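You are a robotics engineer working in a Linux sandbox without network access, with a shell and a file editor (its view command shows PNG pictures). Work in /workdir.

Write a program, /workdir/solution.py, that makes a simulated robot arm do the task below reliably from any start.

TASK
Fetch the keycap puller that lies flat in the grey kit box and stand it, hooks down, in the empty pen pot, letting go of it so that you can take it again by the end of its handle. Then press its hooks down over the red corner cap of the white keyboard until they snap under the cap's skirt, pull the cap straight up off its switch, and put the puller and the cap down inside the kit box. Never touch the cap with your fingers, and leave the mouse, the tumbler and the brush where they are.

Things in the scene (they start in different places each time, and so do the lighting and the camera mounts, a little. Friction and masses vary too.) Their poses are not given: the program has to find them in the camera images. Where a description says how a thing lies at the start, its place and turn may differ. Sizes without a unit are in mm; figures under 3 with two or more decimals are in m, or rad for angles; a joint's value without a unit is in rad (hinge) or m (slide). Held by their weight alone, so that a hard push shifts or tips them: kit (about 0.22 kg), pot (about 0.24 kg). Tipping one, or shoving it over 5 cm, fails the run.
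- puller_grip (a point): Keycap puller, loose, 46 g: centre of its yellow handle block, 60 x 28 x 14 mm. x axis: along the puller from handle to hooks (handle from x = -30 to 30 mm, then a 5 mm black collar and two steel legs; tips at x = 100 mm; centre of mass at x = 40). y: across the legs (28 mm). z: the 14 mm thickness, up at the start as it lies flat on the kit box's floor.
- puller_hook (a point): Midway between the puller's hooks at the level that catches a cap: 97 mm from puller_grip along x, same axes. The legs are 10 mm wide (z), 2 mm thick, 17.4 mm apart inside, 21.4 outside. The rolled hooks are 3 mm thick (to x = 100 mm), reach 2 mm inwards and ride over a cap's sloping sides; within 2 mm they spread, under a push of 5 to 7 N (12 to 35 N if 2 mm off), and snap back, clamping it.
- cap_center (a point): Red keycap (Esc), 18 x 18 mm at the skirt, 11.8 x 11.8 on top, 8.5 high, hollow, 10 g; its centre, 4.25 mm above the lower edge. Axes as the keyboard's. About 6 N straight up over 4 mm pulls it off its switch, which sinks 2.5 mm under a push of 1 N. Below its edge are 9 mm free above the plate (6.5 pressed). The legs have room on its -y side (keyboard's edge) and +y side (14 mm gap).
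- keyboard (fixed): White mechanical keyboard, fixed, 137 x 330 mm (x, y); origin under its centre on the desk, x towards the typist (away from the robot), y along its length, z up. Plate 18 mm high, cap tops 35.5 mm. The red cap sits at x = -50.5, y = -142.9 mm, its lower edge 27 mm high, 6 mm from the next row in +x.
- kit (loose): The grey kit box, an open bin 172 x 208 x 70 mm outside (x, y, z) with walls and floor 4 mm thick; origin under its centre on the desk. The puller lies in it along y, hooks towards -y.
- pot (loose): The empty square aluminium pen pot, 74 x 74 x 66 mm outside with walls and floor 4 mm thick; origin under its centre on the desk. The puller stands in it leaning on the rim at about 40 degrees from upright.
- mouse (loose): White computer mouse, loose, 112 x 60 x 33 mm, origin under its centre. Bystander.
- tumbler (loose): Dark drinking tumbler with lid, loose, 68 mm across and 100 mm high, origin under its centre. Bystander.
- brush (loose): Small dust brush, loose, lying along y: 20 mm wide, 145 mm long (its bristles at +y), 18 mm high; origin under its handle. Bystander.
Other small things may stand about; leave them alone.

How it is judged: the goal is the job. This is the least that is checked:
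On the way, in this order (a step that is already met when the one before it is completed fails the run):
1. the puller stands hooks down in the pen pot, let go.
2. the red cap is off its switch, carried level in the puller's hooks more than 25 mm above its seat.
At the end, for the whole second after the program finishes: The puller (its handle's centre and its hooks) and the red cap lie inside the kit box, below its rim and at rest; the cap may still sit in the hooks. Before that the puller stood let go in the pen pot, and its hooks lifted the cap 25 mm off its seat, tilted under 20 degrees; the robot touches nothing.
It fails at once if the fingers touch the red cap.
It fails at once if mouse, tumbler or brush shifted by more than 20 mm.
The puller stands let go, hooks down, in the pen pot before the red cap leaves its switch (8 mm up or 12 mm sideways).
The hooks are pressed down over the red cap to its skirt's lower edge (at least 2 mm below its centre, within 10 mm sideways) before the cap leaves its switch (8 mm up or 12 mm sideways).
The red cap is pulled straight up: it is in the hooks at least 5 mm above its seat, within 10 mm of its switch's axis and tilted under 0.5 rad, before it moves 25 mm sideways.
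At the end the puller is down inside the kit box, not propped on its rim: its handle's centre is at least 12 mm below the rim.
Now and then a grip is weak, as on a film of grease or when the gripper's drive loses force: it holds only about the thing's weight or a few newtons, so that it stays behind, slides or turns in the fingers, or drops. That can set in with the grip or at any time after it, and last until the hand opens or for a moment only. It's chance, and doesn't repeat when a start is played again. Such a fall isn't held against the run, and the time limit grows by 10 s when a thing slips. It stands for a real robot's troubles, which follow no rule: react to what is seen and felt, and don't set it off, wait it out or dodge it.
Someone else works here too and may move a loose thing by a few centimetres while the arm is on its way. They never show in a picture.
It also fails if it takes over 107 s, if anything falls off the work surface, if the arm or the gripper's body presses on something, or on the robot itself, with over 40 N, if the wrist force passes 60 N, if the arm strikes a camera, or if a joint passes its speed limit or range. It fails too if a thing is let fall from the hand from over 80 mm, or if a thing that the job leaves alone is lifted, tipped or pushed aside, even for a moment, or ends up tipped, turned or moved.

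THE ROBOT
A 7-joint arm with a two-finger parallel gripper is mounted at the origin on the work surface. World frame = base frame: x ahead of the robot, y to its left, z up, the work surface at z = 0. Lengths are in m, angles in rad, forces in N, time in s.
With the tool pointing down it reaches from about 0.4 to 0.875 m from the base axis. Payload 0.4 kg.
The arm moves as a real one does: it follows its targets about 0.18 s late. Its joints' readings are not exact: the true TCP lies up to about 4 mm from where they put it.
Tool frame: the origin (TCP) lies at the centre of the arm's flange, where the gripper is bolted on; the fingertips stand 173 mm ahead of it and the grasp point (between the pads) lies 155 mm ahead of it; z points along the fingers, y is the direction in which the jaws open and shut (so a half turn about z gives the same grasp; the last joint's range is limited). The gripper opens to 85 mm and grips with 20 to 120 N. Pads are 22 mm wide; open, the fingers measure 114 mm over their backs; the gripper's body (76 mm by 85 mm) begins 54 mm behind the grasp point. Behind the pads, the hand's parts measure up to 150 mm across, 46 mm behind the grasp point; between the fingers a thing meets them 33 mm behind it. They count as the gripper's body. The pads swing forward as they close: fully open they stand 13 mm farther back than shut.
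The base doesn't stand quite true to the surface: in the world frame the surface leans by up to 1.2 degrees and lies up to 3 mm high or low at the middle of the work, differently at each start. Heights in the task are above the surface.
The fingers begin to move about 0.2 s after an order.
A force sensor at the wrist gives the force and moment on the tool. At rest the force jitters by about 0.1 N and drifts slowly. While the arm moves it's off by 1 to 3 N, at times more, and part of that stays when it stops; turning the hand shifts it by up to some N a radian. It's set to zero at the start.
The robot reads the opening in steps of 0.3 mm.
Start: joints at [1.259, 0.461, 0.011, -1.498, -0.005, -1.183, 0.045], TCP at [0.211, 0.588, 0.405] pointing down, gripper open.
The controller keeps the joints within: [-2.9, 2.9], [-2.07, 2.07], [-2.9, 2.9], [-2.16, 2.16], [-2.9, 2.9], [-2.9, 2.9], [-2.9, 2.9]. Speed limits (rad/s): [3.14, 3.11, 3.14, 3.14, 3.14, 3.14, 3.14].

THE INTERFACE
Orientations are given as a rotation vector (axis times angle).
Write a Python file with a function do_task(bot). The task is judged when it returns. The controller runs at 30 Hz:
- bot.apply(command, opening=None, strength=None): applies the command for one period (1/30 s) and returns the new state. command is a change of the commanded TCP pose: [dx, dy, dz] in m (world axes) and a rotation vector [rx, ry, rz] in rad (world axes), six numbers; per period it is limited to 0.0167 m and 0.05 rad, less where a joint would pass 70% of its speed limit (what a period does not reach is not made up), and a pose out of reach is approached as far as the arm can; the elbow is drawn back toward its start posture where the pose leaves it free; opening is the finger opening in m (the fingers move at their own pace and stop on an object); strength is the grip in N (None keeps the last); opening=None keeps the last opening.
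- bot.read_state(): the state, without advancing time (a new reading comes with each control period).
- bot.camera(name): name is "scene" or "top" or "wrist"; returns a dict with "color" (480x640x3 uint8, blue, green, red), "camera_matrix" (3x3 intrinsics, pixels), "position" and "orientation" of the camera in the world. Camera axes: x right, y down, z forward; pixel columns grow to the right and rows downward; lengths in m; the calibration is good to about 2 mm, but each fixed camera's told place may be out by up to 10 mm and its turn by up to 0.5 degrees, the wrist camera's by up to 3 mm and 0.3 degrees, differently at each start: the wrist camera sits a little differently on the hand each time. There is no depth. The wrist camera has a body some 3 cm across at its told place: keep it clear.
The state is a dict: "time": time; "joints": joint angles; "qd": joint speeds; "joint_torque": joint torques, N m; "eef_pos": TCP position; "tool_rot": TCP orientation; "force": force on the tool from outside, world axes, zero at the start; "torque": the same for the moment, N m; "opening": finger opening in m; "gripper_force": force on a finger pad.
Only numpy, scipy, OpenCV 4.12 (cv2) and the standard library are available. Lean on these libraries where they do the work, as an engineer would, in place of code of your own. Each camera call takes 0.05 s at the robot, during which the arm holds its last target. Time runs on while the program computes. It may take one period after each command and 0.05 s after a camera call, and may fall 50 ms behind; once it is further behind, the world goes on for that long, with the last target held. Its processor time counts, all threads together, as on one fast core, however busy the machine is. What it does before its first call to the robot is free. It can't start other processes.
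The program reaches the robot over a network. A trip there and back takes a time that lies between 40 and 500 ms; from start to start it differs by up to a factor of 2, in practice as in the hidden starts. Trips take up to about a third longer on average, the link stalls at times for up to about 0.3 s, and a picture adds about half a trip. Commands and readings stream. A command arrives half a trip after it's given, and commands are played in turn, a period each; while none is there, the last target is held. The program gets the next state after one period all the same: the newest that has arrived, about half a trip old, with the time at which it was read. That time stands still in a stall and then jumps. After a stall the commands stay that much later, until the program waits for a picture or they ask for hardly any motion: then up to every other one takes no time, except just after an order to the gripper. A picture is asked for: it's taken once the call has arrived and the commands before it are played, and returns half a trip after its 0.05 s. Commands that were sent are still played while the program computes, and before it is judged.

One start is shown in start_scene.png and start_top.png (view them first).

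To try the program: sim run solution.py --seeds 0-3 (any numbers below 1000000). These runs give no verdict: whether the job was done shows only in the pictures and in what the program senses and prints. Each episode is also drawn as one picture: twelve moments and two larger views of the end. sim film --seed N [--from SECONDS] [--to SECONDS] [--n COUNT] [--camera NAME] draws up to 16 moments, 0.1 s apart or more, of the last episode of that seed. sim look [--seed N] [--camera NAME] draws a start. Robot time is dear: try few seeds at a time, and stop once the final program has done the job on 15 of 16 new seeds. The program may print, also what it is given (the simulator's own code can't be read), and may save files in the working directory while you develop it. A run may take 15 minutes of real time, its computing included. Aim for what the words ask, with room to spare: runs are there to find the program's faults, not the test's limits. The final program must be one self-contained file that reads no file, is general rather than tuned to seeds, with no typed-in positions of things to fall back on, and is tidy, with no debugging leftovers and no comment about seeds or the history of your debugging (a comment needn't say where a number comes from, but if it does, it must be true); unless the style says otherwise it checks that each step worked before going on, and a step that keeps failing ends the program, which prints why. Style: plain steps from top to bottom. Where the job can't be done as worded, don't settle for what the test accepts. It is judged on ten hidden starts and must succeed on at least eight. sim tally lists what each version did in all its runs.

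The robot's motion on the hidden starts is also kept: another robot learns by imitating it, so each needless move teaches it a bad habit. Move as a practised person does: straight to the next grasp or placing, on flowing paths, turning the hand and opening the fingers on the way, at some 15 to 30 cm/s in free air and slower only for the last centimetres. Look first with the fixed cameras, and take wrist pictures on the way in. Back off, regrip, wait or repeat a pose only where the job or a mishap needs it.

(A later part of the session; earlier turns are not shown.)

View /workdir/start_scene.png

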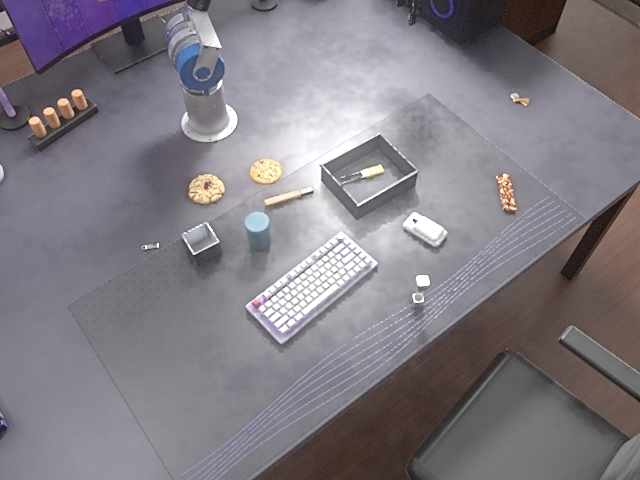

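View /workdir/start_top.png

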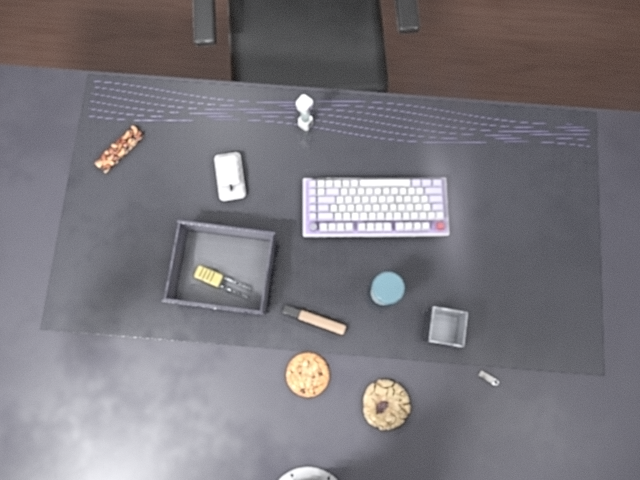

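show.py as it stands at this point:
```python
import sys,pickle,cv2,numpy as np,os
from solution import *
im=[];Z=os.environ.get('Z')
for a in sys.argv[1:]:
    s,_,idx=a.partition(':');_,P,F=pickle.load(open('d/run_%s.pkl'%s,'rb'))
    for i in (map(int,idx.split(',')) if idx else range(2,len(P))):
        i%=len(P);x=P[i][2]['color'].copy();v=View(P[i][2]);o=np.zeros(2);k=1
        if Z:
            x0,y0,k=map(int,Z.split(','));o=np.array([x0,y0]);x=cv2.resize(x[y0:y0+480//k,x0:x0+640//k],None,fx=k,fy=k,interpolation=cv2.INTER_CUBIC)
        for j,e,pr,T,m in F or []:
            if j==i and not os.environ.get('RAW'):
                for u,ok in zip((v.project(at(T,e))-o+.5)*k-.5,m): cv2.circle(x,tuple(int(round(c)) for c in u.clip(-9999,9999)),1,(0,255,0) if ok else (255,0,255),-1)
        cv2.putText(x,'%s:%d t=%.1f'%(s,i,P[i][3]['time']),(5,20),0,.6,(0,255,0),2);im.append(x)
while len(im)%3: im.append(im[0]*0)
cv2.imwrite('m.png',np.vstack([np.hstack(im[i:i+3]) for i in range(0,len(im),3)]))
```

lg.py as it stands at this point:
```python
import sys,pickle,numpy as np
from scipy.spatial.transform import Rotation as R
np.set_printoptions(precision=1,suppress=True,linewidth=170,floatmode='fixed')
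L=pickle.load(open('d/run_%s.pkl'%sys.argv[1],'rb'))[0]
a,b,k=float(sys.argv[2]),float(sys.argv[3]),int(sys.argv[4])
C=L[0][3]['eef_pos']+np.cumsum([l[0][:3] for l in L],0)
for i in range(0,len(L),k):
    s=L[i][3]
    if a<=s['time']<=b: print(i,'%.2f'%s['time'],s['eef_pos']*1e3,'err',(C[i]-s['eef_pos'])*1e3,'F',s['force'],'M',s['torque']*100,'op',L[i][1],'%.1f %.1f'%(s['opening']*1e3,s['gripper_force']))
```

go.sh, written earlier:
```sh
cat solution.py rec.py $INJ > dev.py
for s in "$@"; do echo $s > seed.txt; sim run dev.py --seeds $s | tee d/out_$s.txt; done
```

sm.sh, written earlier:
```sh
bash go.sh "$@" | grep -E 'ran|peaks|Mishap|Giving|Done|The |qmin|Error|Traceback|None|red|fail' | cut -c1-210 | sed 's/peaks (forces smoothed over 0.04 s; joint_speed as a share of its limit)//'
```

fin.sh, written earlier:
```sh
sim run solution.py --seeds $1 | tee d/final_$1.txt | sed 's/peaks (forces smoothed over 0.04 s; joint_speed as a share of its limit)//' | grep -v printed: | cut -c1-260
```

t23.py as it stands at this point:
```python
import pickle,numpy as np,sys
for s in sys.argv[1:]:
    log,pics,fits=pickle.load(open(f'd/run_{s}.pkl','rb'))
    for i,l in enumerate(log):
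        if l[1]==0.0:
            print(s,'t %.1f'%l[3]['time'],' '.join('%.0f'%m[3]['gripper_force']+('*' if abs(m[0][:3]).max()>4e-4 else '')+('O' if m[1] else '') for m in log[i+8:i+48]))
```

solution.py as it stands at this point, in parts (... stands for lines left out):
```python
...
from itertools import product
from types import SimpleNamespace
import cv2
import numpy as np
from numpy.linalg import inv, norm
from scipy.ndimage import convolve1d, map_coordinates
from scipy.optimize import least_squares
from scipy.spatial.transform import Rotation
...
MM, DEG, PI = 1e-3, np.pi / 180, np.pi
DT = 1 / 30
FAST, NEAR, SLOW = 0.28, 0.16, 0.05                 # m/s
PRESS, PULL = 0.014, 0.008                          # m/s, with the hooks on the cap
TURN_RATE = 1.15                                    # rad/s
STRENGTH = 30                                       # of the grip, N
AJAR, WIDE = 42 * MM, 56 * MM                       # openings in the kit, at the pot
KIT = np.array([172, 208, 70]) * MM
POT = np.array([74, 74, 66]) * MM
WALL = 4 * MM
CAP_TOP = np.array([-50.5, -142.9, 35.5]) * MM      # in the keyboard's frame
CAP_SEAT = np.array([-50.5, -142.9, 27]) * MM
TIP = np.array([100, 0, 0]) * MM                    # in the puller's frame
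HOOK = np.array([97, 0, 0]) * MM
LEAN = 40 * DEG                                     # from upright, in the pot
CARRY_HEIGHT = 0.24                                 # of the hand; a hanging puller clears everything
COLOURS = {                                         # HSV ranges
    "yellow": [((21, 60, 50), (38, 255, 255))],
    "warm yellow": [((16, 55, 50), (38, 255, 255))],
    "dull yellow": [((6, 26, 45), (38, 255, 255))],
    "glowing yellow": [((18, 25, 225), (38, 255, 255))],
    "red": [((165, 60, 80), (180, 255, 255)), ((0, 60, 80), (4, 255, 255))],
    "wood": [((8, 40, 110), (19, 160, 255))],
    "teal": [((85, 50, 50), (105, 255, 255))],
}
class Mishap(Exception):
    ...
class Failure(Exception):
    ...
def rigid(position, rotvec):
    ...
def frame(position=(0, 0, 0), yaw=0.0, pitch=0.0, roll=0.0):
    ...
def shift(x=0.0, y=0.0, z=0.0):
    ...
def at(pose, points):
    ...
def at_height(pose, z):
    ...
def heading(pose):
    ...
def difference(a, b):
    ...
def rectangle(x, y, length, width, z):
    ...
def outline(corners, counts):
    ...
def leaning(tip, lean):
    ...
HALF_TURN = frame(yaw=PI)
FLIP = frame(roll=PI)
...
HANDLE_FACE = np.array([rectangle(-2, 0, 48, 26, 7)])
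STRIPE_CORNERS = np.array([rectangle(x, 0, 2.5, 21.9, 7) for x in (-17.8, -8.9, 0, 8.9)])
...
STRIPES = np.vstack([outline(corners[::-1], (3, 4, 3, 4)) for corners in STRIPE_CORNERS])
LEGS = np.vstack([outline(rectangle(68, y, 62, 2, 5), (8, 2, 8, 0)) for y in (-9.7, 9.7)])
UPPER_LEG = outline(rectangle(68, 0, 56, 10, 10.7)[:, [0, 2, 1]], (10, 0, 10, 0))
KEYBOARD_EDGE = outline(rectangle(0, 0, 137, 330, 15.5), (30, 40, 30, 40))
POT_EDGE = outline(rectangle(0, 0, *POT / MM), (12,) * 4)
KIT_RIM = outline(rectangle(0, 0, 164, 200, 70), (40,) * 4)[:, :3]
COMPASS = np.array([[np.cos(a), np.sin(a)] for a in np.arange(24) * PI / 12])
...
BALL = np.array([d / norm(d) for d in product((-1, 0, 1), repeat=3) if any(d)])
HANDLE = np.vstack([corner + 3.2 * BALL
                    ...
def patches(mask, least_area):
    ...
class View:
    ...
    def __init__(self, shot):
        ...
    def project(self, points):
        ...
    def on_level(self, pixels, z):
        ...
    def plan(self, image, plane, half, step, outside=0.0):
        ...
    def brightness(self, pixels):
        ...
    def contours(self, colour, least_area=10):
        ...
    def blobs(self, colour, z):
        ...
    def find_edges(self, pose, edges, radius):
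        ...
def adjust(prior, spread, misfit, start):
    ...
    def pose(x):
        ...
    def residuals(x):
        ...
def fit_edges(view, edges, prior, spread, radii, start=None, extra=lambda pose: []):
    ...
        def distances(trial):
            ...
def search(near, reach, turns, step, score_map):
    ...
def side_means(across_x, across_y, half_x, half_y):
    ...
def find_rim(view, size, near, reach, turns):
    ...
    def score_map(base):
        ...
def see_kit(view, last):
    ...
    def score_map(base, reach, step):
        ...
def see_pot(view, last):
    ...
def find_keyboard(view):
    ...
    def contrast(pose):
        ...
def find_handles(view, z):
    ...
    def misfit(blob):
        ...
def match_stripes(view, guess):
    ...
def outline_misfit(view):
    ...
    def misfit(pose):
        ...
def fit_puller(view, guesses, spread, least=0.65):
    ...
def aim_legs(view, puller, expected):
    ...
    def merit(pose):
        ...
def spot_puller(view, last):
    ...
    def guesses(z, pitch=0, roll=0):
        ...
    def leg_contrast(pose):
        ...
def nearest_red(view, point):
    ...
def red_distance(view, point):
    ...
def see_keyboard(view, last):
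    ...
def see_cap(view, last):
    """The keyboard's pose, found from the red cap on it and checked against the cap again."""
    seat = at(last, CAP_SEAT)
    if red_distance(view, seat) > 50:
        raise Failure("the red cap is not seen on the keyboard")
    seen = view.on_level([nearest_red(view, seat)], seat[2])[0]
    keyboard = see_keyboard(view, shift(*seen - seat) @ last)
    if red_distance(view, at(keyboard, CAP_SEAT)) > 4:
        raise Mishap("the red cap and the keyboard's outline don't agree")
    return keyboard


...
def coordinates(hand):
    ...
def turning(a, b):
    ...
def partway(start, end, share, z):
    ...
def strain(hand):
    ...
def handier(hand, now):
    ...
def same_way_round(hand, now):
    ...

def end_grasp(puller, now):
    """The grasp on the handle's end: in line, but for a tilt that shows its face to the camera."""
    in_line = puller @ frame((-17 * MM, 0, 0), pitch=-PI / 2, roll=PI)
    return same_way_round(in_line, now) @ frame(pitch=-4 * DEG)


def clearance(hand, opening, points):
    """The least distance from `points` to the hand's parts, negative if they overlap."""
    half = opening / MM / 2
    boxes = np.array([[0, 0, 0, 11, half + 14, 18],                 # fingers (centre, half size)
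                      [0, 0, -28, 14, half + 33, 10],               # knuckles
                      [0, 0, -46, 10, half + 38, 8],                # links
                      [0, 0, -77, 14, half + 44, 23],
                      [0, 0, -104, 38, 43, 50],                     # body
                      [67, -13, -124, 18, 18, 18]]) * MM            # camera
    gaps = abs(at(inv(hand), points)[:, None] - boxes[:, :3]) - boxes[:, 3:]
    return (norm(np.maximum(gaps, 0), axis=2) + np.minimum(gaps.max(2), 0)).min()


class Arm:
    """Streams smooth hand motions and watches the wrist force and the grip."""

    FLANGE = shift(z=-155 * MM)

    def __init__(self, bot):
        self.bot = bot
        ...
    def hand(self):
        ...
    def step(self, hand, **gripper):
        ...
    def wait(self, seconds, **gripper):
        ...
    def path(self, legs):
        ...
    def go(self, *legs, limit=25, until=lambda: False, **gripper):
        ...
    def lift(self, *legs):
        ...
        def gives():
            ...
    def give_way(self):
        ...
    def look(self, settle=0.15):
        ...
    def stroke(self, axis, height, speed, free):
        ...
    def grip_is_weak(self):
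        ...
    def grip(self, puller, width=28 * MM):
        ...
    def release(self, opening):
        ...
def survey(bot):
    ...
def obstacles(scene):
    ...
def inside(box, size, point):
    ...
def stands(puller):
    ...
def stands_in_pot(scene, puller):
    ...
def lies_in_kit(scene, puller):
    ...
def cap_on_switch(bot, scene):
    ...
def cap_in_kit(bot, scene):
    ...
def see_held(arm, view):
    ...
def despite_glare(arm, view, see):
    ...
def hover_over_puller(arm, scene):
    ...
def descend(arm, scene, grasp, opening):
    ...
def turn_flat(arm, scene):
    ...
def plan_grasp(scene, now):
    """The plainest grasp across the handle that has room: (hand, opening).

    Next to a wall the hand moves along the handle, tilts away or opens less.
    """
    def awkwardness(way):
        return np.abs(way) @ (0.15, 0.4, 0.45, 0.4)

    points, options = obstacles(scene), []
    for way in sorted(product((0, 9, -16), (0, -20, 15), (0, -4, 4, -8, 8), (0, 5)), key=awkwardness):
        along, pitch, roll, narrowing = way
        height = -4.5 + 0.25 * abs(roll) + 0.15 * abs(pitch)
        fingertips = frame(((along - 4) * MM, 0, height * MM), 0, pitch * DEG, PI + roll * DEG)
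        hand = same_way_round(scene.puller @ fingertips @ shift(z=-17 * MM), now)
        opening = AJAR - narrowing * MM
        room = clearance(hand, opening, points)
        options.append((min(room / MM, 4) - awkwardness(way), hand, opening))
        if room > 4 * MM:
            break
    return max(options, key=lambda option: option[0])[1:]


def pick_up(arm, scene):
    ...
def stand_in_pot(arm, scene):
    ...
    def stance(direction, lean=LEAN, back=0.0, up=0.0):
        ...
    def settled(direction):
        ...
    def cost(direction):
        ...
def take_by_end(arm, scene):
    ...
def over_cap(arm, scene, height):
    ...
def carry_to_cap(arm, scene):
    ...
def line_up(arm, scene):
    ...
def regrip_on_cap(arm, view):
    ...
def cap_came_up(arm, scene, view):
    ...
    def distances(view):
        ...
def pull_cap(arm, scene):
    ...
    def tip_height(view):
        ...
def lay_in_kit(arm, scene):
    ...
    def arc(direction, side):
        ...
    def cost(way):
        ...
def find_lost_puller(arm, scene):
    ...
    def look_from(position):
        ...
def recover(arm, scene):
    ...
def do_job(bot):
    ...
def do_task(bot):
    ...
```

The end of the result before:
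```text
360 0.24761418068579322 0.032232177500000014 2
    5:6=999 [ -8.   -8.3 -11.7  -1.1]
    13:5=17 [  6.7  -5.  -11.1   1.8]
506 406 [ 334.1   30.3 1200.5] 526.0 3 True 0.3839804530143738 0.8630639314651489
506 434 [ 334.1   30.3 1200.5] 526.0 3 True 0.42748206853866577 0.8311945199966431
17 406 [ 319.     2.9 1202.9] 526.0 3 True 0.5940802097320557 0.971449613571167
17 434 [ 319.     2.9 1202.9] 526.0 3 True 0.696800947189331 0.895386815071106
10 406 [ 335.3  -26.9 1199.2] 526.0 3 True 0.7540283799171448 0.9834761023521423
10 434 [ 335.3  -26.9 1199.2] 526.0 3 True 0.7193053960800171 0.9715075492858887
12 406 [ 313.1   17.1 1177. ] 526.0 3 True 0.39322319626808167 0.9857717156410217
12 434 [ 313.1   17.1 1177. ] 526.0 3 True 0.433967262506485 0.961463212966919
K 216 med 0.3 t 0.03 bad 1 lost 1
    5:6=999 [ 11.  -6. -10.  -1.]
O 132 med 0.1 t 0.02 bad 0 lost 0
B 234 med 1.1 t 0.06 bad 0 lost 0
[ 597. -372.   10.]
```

```bash
cd /workdir && python3 - <<'E'
s=open('solution.py').read()
a='''    seen = view.on_level([nearest_red(view, seat)], seat[2])[0]
'''
b='''    seen = view.on_level([nearest_red(view, seat)], seat[2] + 4 * MM)[0]    # too high: clear of the keys
'''
assert a in s
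open('solution.py','w').write(s.replace(a,b))
E
python3 t34.py | head -4; cat > t36.py <<'E'
import pickle,time
from solution import *
from types import SimpleNamespace as N
from collections import Counter
c=Counter()
for n,r in pickle.load(open('d/rel.pkl','rb')):
    sc=N(puller=r,kit=np.eye(4),pot=shift(1,1),keyboard=shift(1,1),bystanders=np.zeros((0,3)));t=time.process_time()
    h,o=plan_grasp(sc,r@FLIP);d=difference(r@FLIP,h);room=clearance(h,o,KIT_RIM)*1e3
    if room<3: print(n,'%.1f'%room,(d*np.repeat([1e3,57.3],3)).round(),o,'%.2fs'%(time.process_time()-t))
E
python3 t36.py; awk 'length>110' solution.py; bash sm.sh 506 507 | grep -v '#'
```

```text
360 0.2514402913003543 0.03080562649999996 1
    8:5=15 [-1.1  6.1  9.5 -1.8]
506 406 [ 334.1   30.3 1200.5] 526.0 3 True 0.3839804530143738 0.8630639314651489
506 434 [ 334.1   30.3 1200.5] 526.0 3 True 0.42748206853866577 0.8311945199966431
105 -0.3 [ -4.   2. -14.   8.   0.  -0.] 0.042 0.02s
16 -0.6 [ -4.  -2. -14.  -8.   0.   0.] 0.042 0.02s
301 0.9 [ -4.   2. -14.   8.   0.   0.] 0.042 0.01s
506 2.3 [ -4.   0. -12.   0.  -0.   0.] 0.042 0.00s
507 2.7 [ -4.  -0. -12.   0.  -0.   0.] 0.042 0.00s
406(0.59) 0.9 [ -4.  -2. -14.  -8.  -0.  -0.] 0.042 0.01s
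410(0.65) 1.0 [ -4.   2. -14.   8.  -0.  -0.] 0.042 0.02s
412(0.55) 1.2 [ -4.   2. -14.   8.   0.   0.] 0.042 0.01s
419(0.47) 2.4 [  5.   0. -12.  -0.   0.  -0.] 0.042 0.00s
433(0.64) -0.3 [ -4.  -2. -14.  -8.  -0.  -0.] 0.042 0.02s
seed 506: ran (32.14 s, 0.73 s of it while the program computed)
  : {'wrist_N': 16.85, 'joint_speed': 0.45}; upsets: ['pot was moved 34 mm at 8.3 s']
    Done: the puller and the red cap lie in the kit box.
    qmin [-1.02  0.33 -0.31 -1.75 -0.57 -1.54 -2.09] qmax [ 1.26  1.05  0.36 -1.07  0.68 -0.87  2.45]
seed 507: ran (31.37 s, 0.68 s of it while the program computed)
  : {'wrist_N': 5.84, 'joint_speed': 0.55}
    Done: the puller and the red cap lie in the kit box.
    qmin [-1.15  0.19 -0.49 -1.99 -0.45 -1.32 -2.27] qmax [ 1.26  0.82  0.08 -1.21  0.83 -0.62  2.51]
```

```bash
cd /workdir && sed -i 's|seat\[2\] + 4 \* MM)\[0\]    # too high: clear of the keys|seat[2] + 4 * MM)[0]|; s|^    seen = view.on_level(\[nearest_red(view, seat)\]|    # Guessing a little high starts the outline outside the keys.\n&|' solution.py && grep -n -B3 -A3 'Guessing a little' solution.py; md5sum solution.py; bash fin.sh 600-603
```

```text
463-    seat = at(last, CAP_SEAT)
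464-    if red_distance(view, seat) > 50:
465-        raise Failure("the red cap is not seen on the keyboard")
466:    # Guessing a little high starts the outline outside the keys.
467-    seen = view.on_level([nearest_red(view, seat)], seat[2] + 4 * MM)[0]
468-    keyboard = see_keyboard(view, shift(*seen - seat) @ last)
469-    if red_distance(view, at(keyboard, CAP_SEAT)) > 4:
2beb00228b16b2de53254bcbcb0021ff  solution.py
seed 600: ran (33.72 s, 1.35 s of it while the program computed)
  : {'wrist_N': 6.41, 'joint_speed': 0.55}
    Done: the puller and the red cap lie in the kit box.
seed 601: ran (32.01 s, 0.8 s of it while the program computed)
  : {'wrist_N': 9.75, 'joint_speed': 0.5}
    Done: the puller and the red cap lie in the kit box.
seed 602: ran (33.54 s, 0.77 s of it while the program computed)
  : {'wrist_N': 7.06, 'joint_speed': 0.36}
    Done: the puller and the red cap lie in the kit box.
seed 603: ran (37.6 s, 1.11 s of it while the program computed)
  : {'wrist_N': 10.55, 'joint_speed': 0.56}
    The hooks came up without the cap: pressing again.
    Done: the puller and the red cap lie in the kit box.
seed 600 drawn, picture: /workdir/pics/film_92_600.png
seed 601 drawn, picture: /workdir/pics/film_92_601.png
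seed 602 drawn, picture: /workdir/pics/film_92_602.png
seed 603 drawn, picture: /workdir/pics/film_92_603.png
4 run
```

```bash
cd /workdir && bash fin.sh 604-607; sim film --seed 603 --from 18 --to 29.5 --n 16 --camera wrist; cp $(ls -t pics/part_*_603.png | head -1) a.png
```

View /workdir/a.png

```text
seed 604: ran (32.9 s, 0.88 s of it while the program computed)
  : {'wrist_N': 9.12, 'joint_speed': 0.38}; upsets: ['pot was moved 19 mm at 8.2 s']
    Done: the puller and the red cap lie in the kit box.
seed 605: ran (31.41 s, 0.82 s of it while the program computed)
  : {'wrist_N': 7.26, 'joint_speed': 0.51}
    Done: the puller and the red cap lie in the kit box.
seed 606: ran (31.24 s, 1.71 s of it while the program computed)
  : {'wrist_N': 28.18, 'joint_speed': 0.25}
    Mishap: the hand met something on its way.
    Mishap: the fingers did not close on the handle.
    Mishap: the hand met something on its way.
    Mishap: the hand met something on its way.
    Mishap: the hand met something on its way.
    Mishap: the hand met something on its way.
    Giving up: too many mishaps.
seed 607: ran (33.44 s, 0.94 s of it while the program computed)
  : {'wrist_N': 5.76, 'joint_speed': 0.42}; upsets: ['pot was moved 21 mm at 8.6 s']
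    Done: the puller and the red cap lie in the kit box.
seed 604 drawn, picture: /workdir/pics/film_96_604.png
seed 605 drawn, picture: /workdir/pics/film_96_605.png
seed 606 drawn, picture: /workdir/pics/film_96_606.png
seed 607 drawn, picture: /workdir/pics/film_96_607.png
4 run
picture: /workdir/pics/part_10_603.png
```

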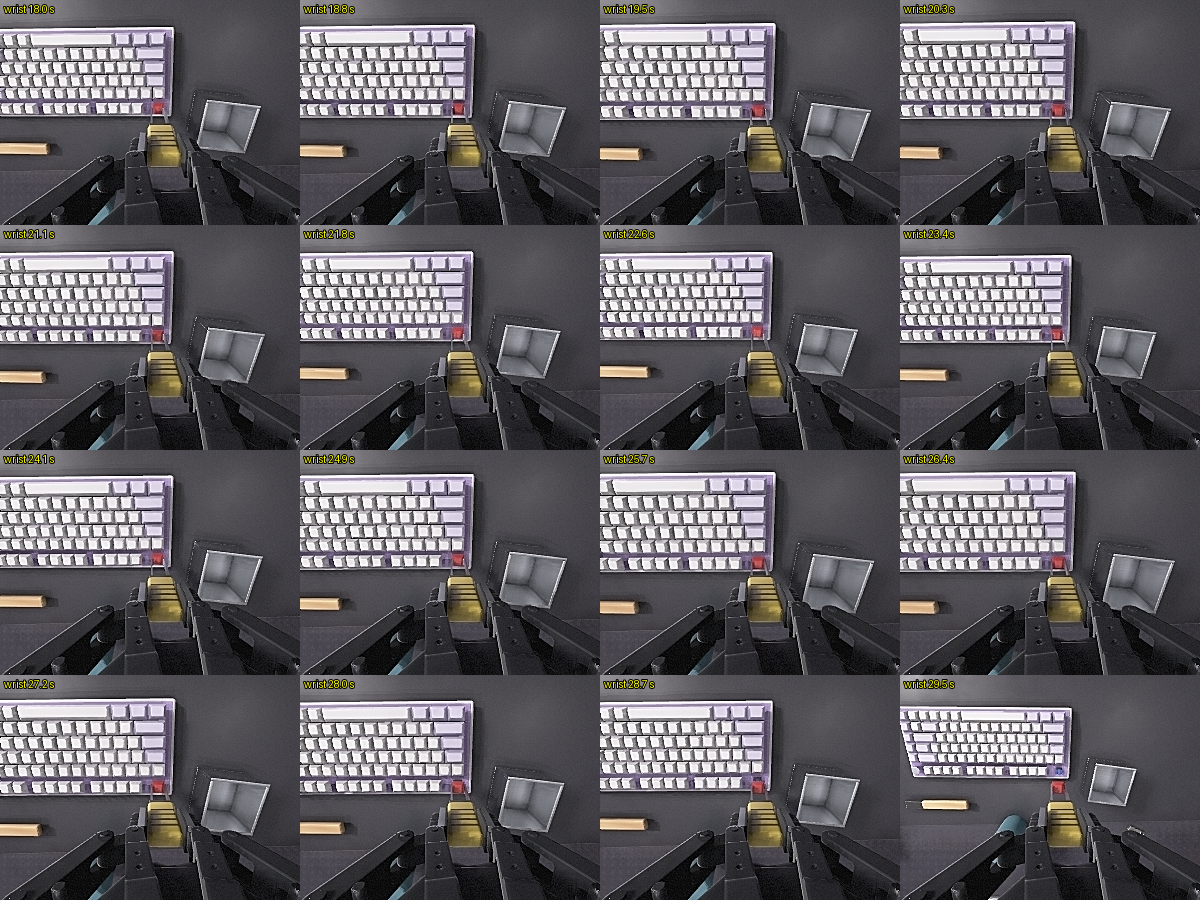

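```bash
cd /workdir && INJ=stop.py bash go.sh 606 | cut -c1-150; grep '#0' d/out_606.txt; python3 show.py 606:0,2; python3 lg.py 606 3.4 5.2 3
```

View /workdir/m.png

View /workdir/pics/film_96_606.png

```text
seed 606: ran (6.47 s, 0.45 s of it while the program computed)
  peaks (forces smoothed over 0.04 s; joint_speed as a share of its limit): {'wrist_N': 24.96, 'joint_speed': 0.2}
  printed:
      3.0 #2 puller [505.7 388.8  18.1] [-110.9    2.6   -0.3] ['1.00'] of 4
      3.0 #2 box 0.30 [462.6 348.9   7.1] [-4.  0.  0.] moved [0. 2.]
      3.1 #2 box 0.30 [461.2 343.9   7.1] [-4.  0.  0.] moved [-1. -5.]
    Mishap: the hand met something on its way.
    Giving up: dev stop.
    qmin [ 0.7   0.46 -0.11 -1.68 -0.05 -1.18 -0.66] qmax [ 1.26  0.71  0.01 -1.5   0.03 -0.64  0.05]
seed 606 drawn, picture: /workdir/pics/film_97_606.png
      0.2 #0 kbd [719.  63.   0.] [-0.7 -0.   0. ] m 0.51
      0.3 #0 box 0.53 [462.8 350.8   0. ] [-6.  0.  0.] moved [-49. -47.]
      0.3 #0 box 0.61 [462.4 346.9  10. ] [-6.  0.  0.] moved [-50. -51.]
      0.5 #0 box 0.97 [ 572.2 -379.3    0. ] [9. 0. 0.] moved [-147. -442.]
66 3.43 [507.2 378.9 286.9] err [-15.3   8.5 -20.9] F [-0.1  0.2  0.7] M [-0.2  2.1  0.0] op None 42.0 0.0
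69 3.53 [508.0 379.9 286.6] err [-22.8  12.0 -36.1] F [ 1.5  0.1 -0.1] M [-0.5 -3.8  0.9] op None 42.0 0.0
72 3.63 [504.2 382.6 281.3] err [-21.2  11.0 -46.8] F [-0.9  0.6  0.5] M [-2.3  0.8  0.1] op None 42.0 0.0
75 3.73 [497.1 386.9 271.0] err [-14.2   6.8 -52.1] F [ 1.2  0.4 -0.1] M [-1.9  5.1  0.7] op None 42.0 0.0
78 3.83 [490.1 391.6 257.7] err [ -7.2   2.0 -51.8] F [-0.3 -2.1 -0.7] M [ 0.4  9.8 -0.1] op None 42.0 0.0
81 3.93 [486.1 394.6 242.8] err [ -3.2  -1.0 -45.6] F [-0.3 -0.8  0.8] M [ 0.1 10.8  0.4] op None 42.0 0.0
84 4.04 [484.8 395.5 226.1] err [ -1.9  -1.9 -34.4] F [-0.6 -0.8  0.6] M [-0.3 10.5 -0.0] op None 42.0 0.0
87 4.13 [484.5 395.1 213.2] err [ -1.6  -1.4 -25.2] F [-0.4 -1.1 -0.4] M [-0.6  9.2 -0.5] op None 42.0 0.0
90 4.23 [484.1 394.1 202.3] err [ -1.2  -0.5 -15.9] F [-1.0 -0.3 -0.6] M [-0.3  9.8  0.4] op None 42.0 0.0
93 4.33 [483.9 393.7 195.4] err [-1.0 -0.1 -9.3] F [-2.1  0.1  6.0] M [-11.3 -21.7  -1.3] op None 42.0 2.9
96 4.43 [485.3 393.7 193.8] err [-2.0  0.0 -4.7] F [-3.3 -1.9 20.5] M [-56.5 -87.4 -15.2] op None 42.0 8.1
99 4.53 [486.0 393.6 193.4] err [-2.0  0.2  0.1] F [-3.0 -3.2 24.5] M [ -80.6 -112.3  -24.7] op None 42.0 9.1
102 4.63 [486.2 393.6 193.2] err [-1.9  0.2  3.2] F [-3.0 -3.9 24.3] M [ -86.4 -110.6  -27.3] op None 42.0 9.1
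105 4.74 [486.3 393.6 193.3] err [-1.9  0.2  3.2] F [-2.6 -2.3 23.7] M [ -67.3 -109.3  -18.1] op None 42.0 8.8
108 4.84 [486.0 393.6 193.5] err [-1.7  0.2  2.9] F [-2.5  2.2 17.8] M [  0.6 -67.0   9.6] op None 42.0 7.0
111 4.93 [485.3 393.7 194.0] err [-1.0  0.1  2.4] F [-3.4  0.8 13.6] M [ -0.3 -34.5   5.8] op None 42.0 5.8
```

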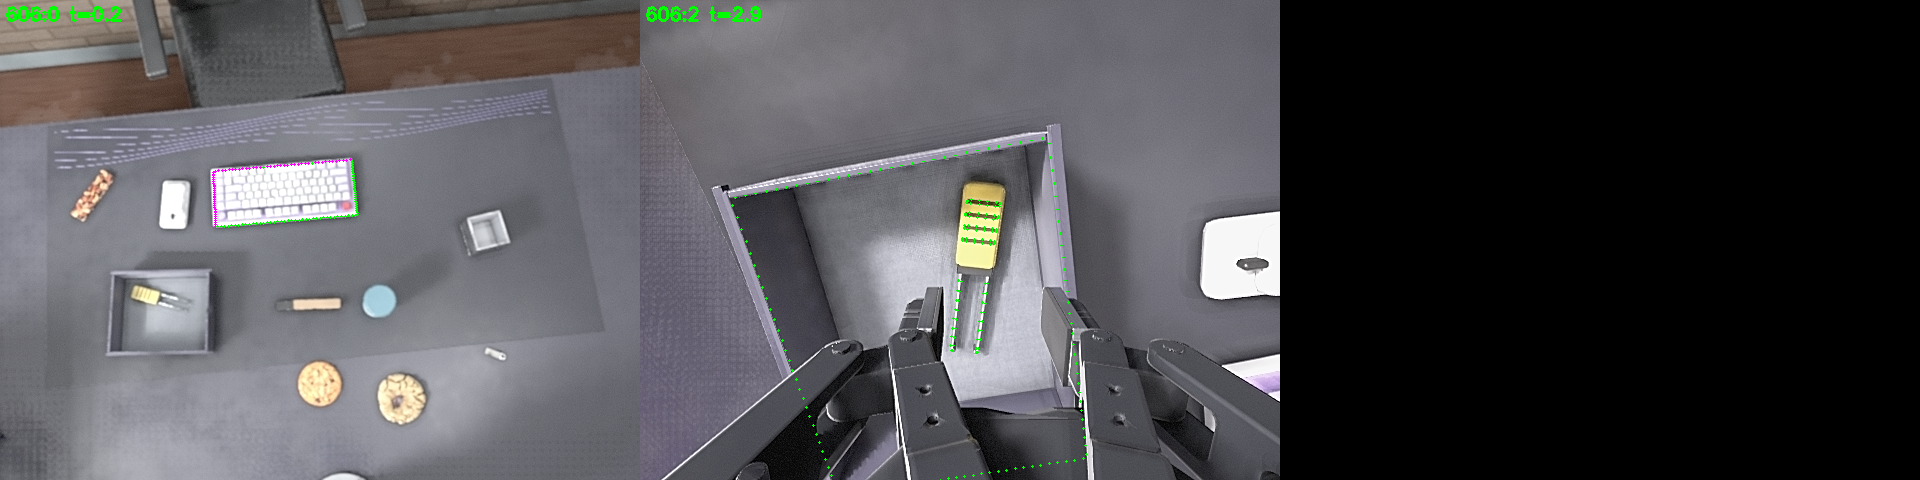

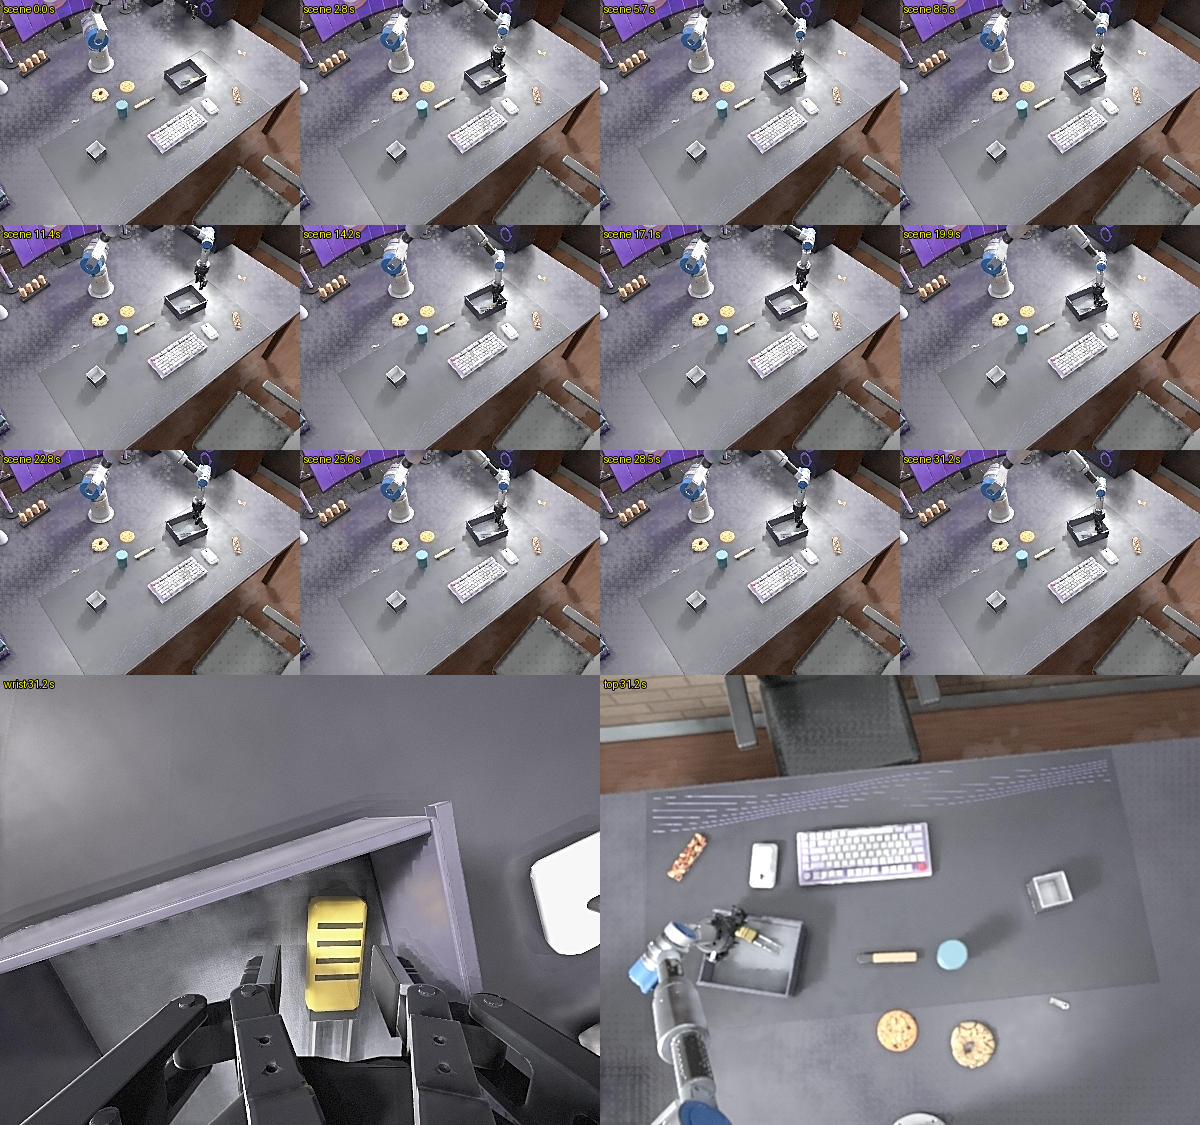

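```bash
cd /workdir && cp solution.py d/v26.py && python3 - <<'E'
s=open('solution.py').read()
def rep(a,b,n=1):
    global s
    assert s.count(a)==n,(a,s.count(a))
    s=s.replace(a,b)
rep(s[s.index('def clearance('):s.index('class Arm:')],'''def clearance(hand, opening, points):
    """About the least distance from `points` to the hand's parts, negative if they overlap."""
    local = at(inv(hand), points) / MM
    fingers = abs(local - (0, 0, -41)) - (14, opening / MM / 2, 59)
    fingers[:, 1] -= np.interp(local[:, 2], (-81, -35, -29, -16), (46, 32.5, 29, 14))   # their linkage
    body = abs(local - (0, 0, -104)) - (38, 43, 50)
    camera = abs(local - (67, -13, -124)) - 18
    gaps = np.array([fingers, body, camera]) * MM
    return (norm(np.maximum(gaps, 0), axis=2) + np.minimum(gaps.max(2), 0)).min()


''')
rep('''        return np.abs(way) @ (0.15, 0.4, 0.45, 0.4)
''','''        return norm(np.divide(way, (8, 9, 4, 4)))
''')
rep('''    for way in sorted(product((0, 9, -16), (0, -20, 15), (0, -4, 4, -8, 8), (0, 5)), key=awkwardness):
''','''    ways = product((0, 9, -16), (0, -20, 15), (0, -4, 4, -7, 7, -9, 9, -11, 11), (0, 4, 8))
    for way in sorted(ways, key=awkwardness):
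''')
rep('''        options.append((min(room / MM, 4) - awkwardness(way), hand, opening))
        if room > 4 * MM:
            break
''','''        if room > 3 * MM:
            return hand, opening
        options.append((room / MM - 2 * awkwardness(way), hand, opening))
''')
open('solution.py','w').write(s)
E
cat > t37.py <<'E'
import pickle,time
from solution import *
from types import SimpleNamespace as N
np.set_printoptions(suppress=True,precision=1)
E=np.vstack([STRIPES,LEGS]);rel=pickle.load(open('d/rel.pkl','rb'))
for s in '606 16 105 301 4 8 14 300 506 507 6'.split():
    log,P,F=pickle.load(open(f'd/run_{s}.pkl','rb'));ks=[x for x in F if len(x[1])==120];k=ks[0];i=P[k[0]][1];R=[]
    if s=='606': rel.append((s,inv(k[3])@[x for x in F if len(x[1])==len(E)][0][3]))
    for l in log[i:i+70]:
        st=l[3]
        if st['opening']<.036: break
        R.append((clearance(rigid(st['eef_pos'],st['tool_rot'])@shift(z=.155),st['opening'],at(k[3],KIT_RIM))*1e3,norm(st['force']-log[i][3]['force'])))
    R=np.array(R);print(s,'least room %.1f'%R[:,0].min(),'peak F %.1f'%R[:,1].max(),'kit shift',(ks[-1][3]-k[3])[:2,3]*1e3)
rel+=[('x%d h%d'%(x,h),frame((x*MM,.045,.011),h*DEG)) for x in (40,44) for h in (-80,-90,-100,-115,-135)]
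for n,r in rel:
    sc=N(puller=r,kit=np.eye(4),pot=shift(1,1),keyboard=shift(1,1),bystanders=np.zeros((0,3)));t=time.process_time()
    h,o=plan_grasp(sc,r@FLIP);d=difference(r@FLIP,h@shift(z=.017));room=clearance(h,o,KIT_RIM)*1e3
    if room<7 or o<.04: print(n,'%.1f'%room,(d*np.repeat([1e3,57.3],3)).round()[[0,3,4]],'%.0f'%(o*1e3),'%.2fs'%(time.process_time()-t))
E
python3 t37.py
```

```text
606 least room -8.2 peak F 25.8 kit shift [0. 0.]
16 least room -2.0 peak F 16.6 kit shift [0.6 4. ]
105 least room -4.4 peak F 9.5 kit shift [-5.8 -2.6]
301 least room 0.5 peak F 3.2 kit shift [0. 0.]
4 least room 6.5 peak F 2.6 kit shift [ 0.9 -5. ]
8 least room 1.8 peak F 4.2 kit shift [-2.1 -0.8]
14 least room 7.8 peak F 3.1 kit shift [-0.2 -1. ]
300 least room 8.2 peak F 2.3 kit shift [0. 0.]
506 least room 3.9 peak F 1.9 kit shift [3.  0.1]
507 least room 3.8 peak F 2.0 kit shift [ 2.3 -1.6]
6 least room 5.1 peak F 2.2 kit shift [ 2.1 -0.7]
105 3.6 [  5.   7. -15.] 38 0.02s
11 6.9 [-4. -0. -0.] 42 0.00s
14 4.7 [-4.  0.  0.] 38 0.00s
16 4.1 [ -4. -11.   0.] 34 0.03s
2 6.1 [-4. -0.  0.] 42 0.00s
3 5.8 [-4.  0. -0.] 42 0.00s
300 4.4 [-4. -0.  0.] 38 0.00s
301 3.0 [ -4.   4. -15.] 38 0.01s
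4 3.6 [ 5.  4. -0.] 38 0.00s
5 3.9 [-4. -0. -0.] 42 0.00s
506 3.5 [-4.  0. -0.] 42 0.00s
507 3.2 [-4.  0. -0.] 42 0.00s
6 4.6 [-4.  0. -0.] 42 0.00s
7 3.5 [-4.  0.  0.] 42 0.00s
8 3.3 [ -4.   4. -15.] 42 0.00s
9 5.2 [-4.  0.  0.] 42 0.00s
403(0.49) 6.6 [-4. -0. -0.] 42 0.00s
404(0.47) 3.3 [ 5. -4. -0.] 42 0.00s
406(0.59) 3.1 [ 5. -7.  0.] 42 0.01s
408(0.71) 4.4 [-4. -0.  0.] 42 0.00s
410(0.65) 4.0 [-4.  7. -0.] 38 0.00s
411(0.69) 3.1 [-4. -0. -0.] 38 0.00s
412(0.55) 3.1 [-4.  7.  0.] 42 0.00s
413(0.32) 6.7 [-4. -0.  0.] 42 0.00s
414(0.73) 3.8 [ 5.  4. -0.] 42 0.00s
419(0.47) 3.6 [-4.  4.  0.] 38 0.00s
428(0.74) 5.2 [ 5. -4. -0.] 42 0.00s
429(0.60) 3.0 [-4.  0. -0.] 42 0.00s
432(0.56) 4.3 [ -4.  -4. -15.] 42 0.00s
433(0.64) 3.3 [-20. -11.  -0.] 38 0.03s
436(0.72) 3.9 [-4.  0.  0.] 42 0.00s
437(0.50) 6.4 [-4.  4. -0.] 42 0.00s
439(0.63) 3.1 [-4. -0.  0.] 38 0.00s
606 3.2 [  5.   9. -15.] 38 0.02s
x40 h-80 3.4 [-20.  11.   0.] 38 0.03s
x40 h-90 3.5 [-4. 11.  0.] 34 0.03s
x40 h-100 3.5 [ -4.  11. -15.] 38 0.03s
x40 h-115 3.2 [  5.   7. -15.] 42 0.01s
x40 h-135 4.9 [ -4.   4. -15.] 42 0.00s
x44 h-80 1.0 [-20.  11.   0.] 34 0.04s
x44 h-90 -0.7 [-4. 11.  0.] 34 0.04s
x44 h-100 2.5 [  5.  11. -15.] 34 0.04s
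x44 h-115 3.1 [  5.   9. -15.] 38 0.02s
x44 h-135 3.9 [  5.   0. -15.] 42 0.00s
```

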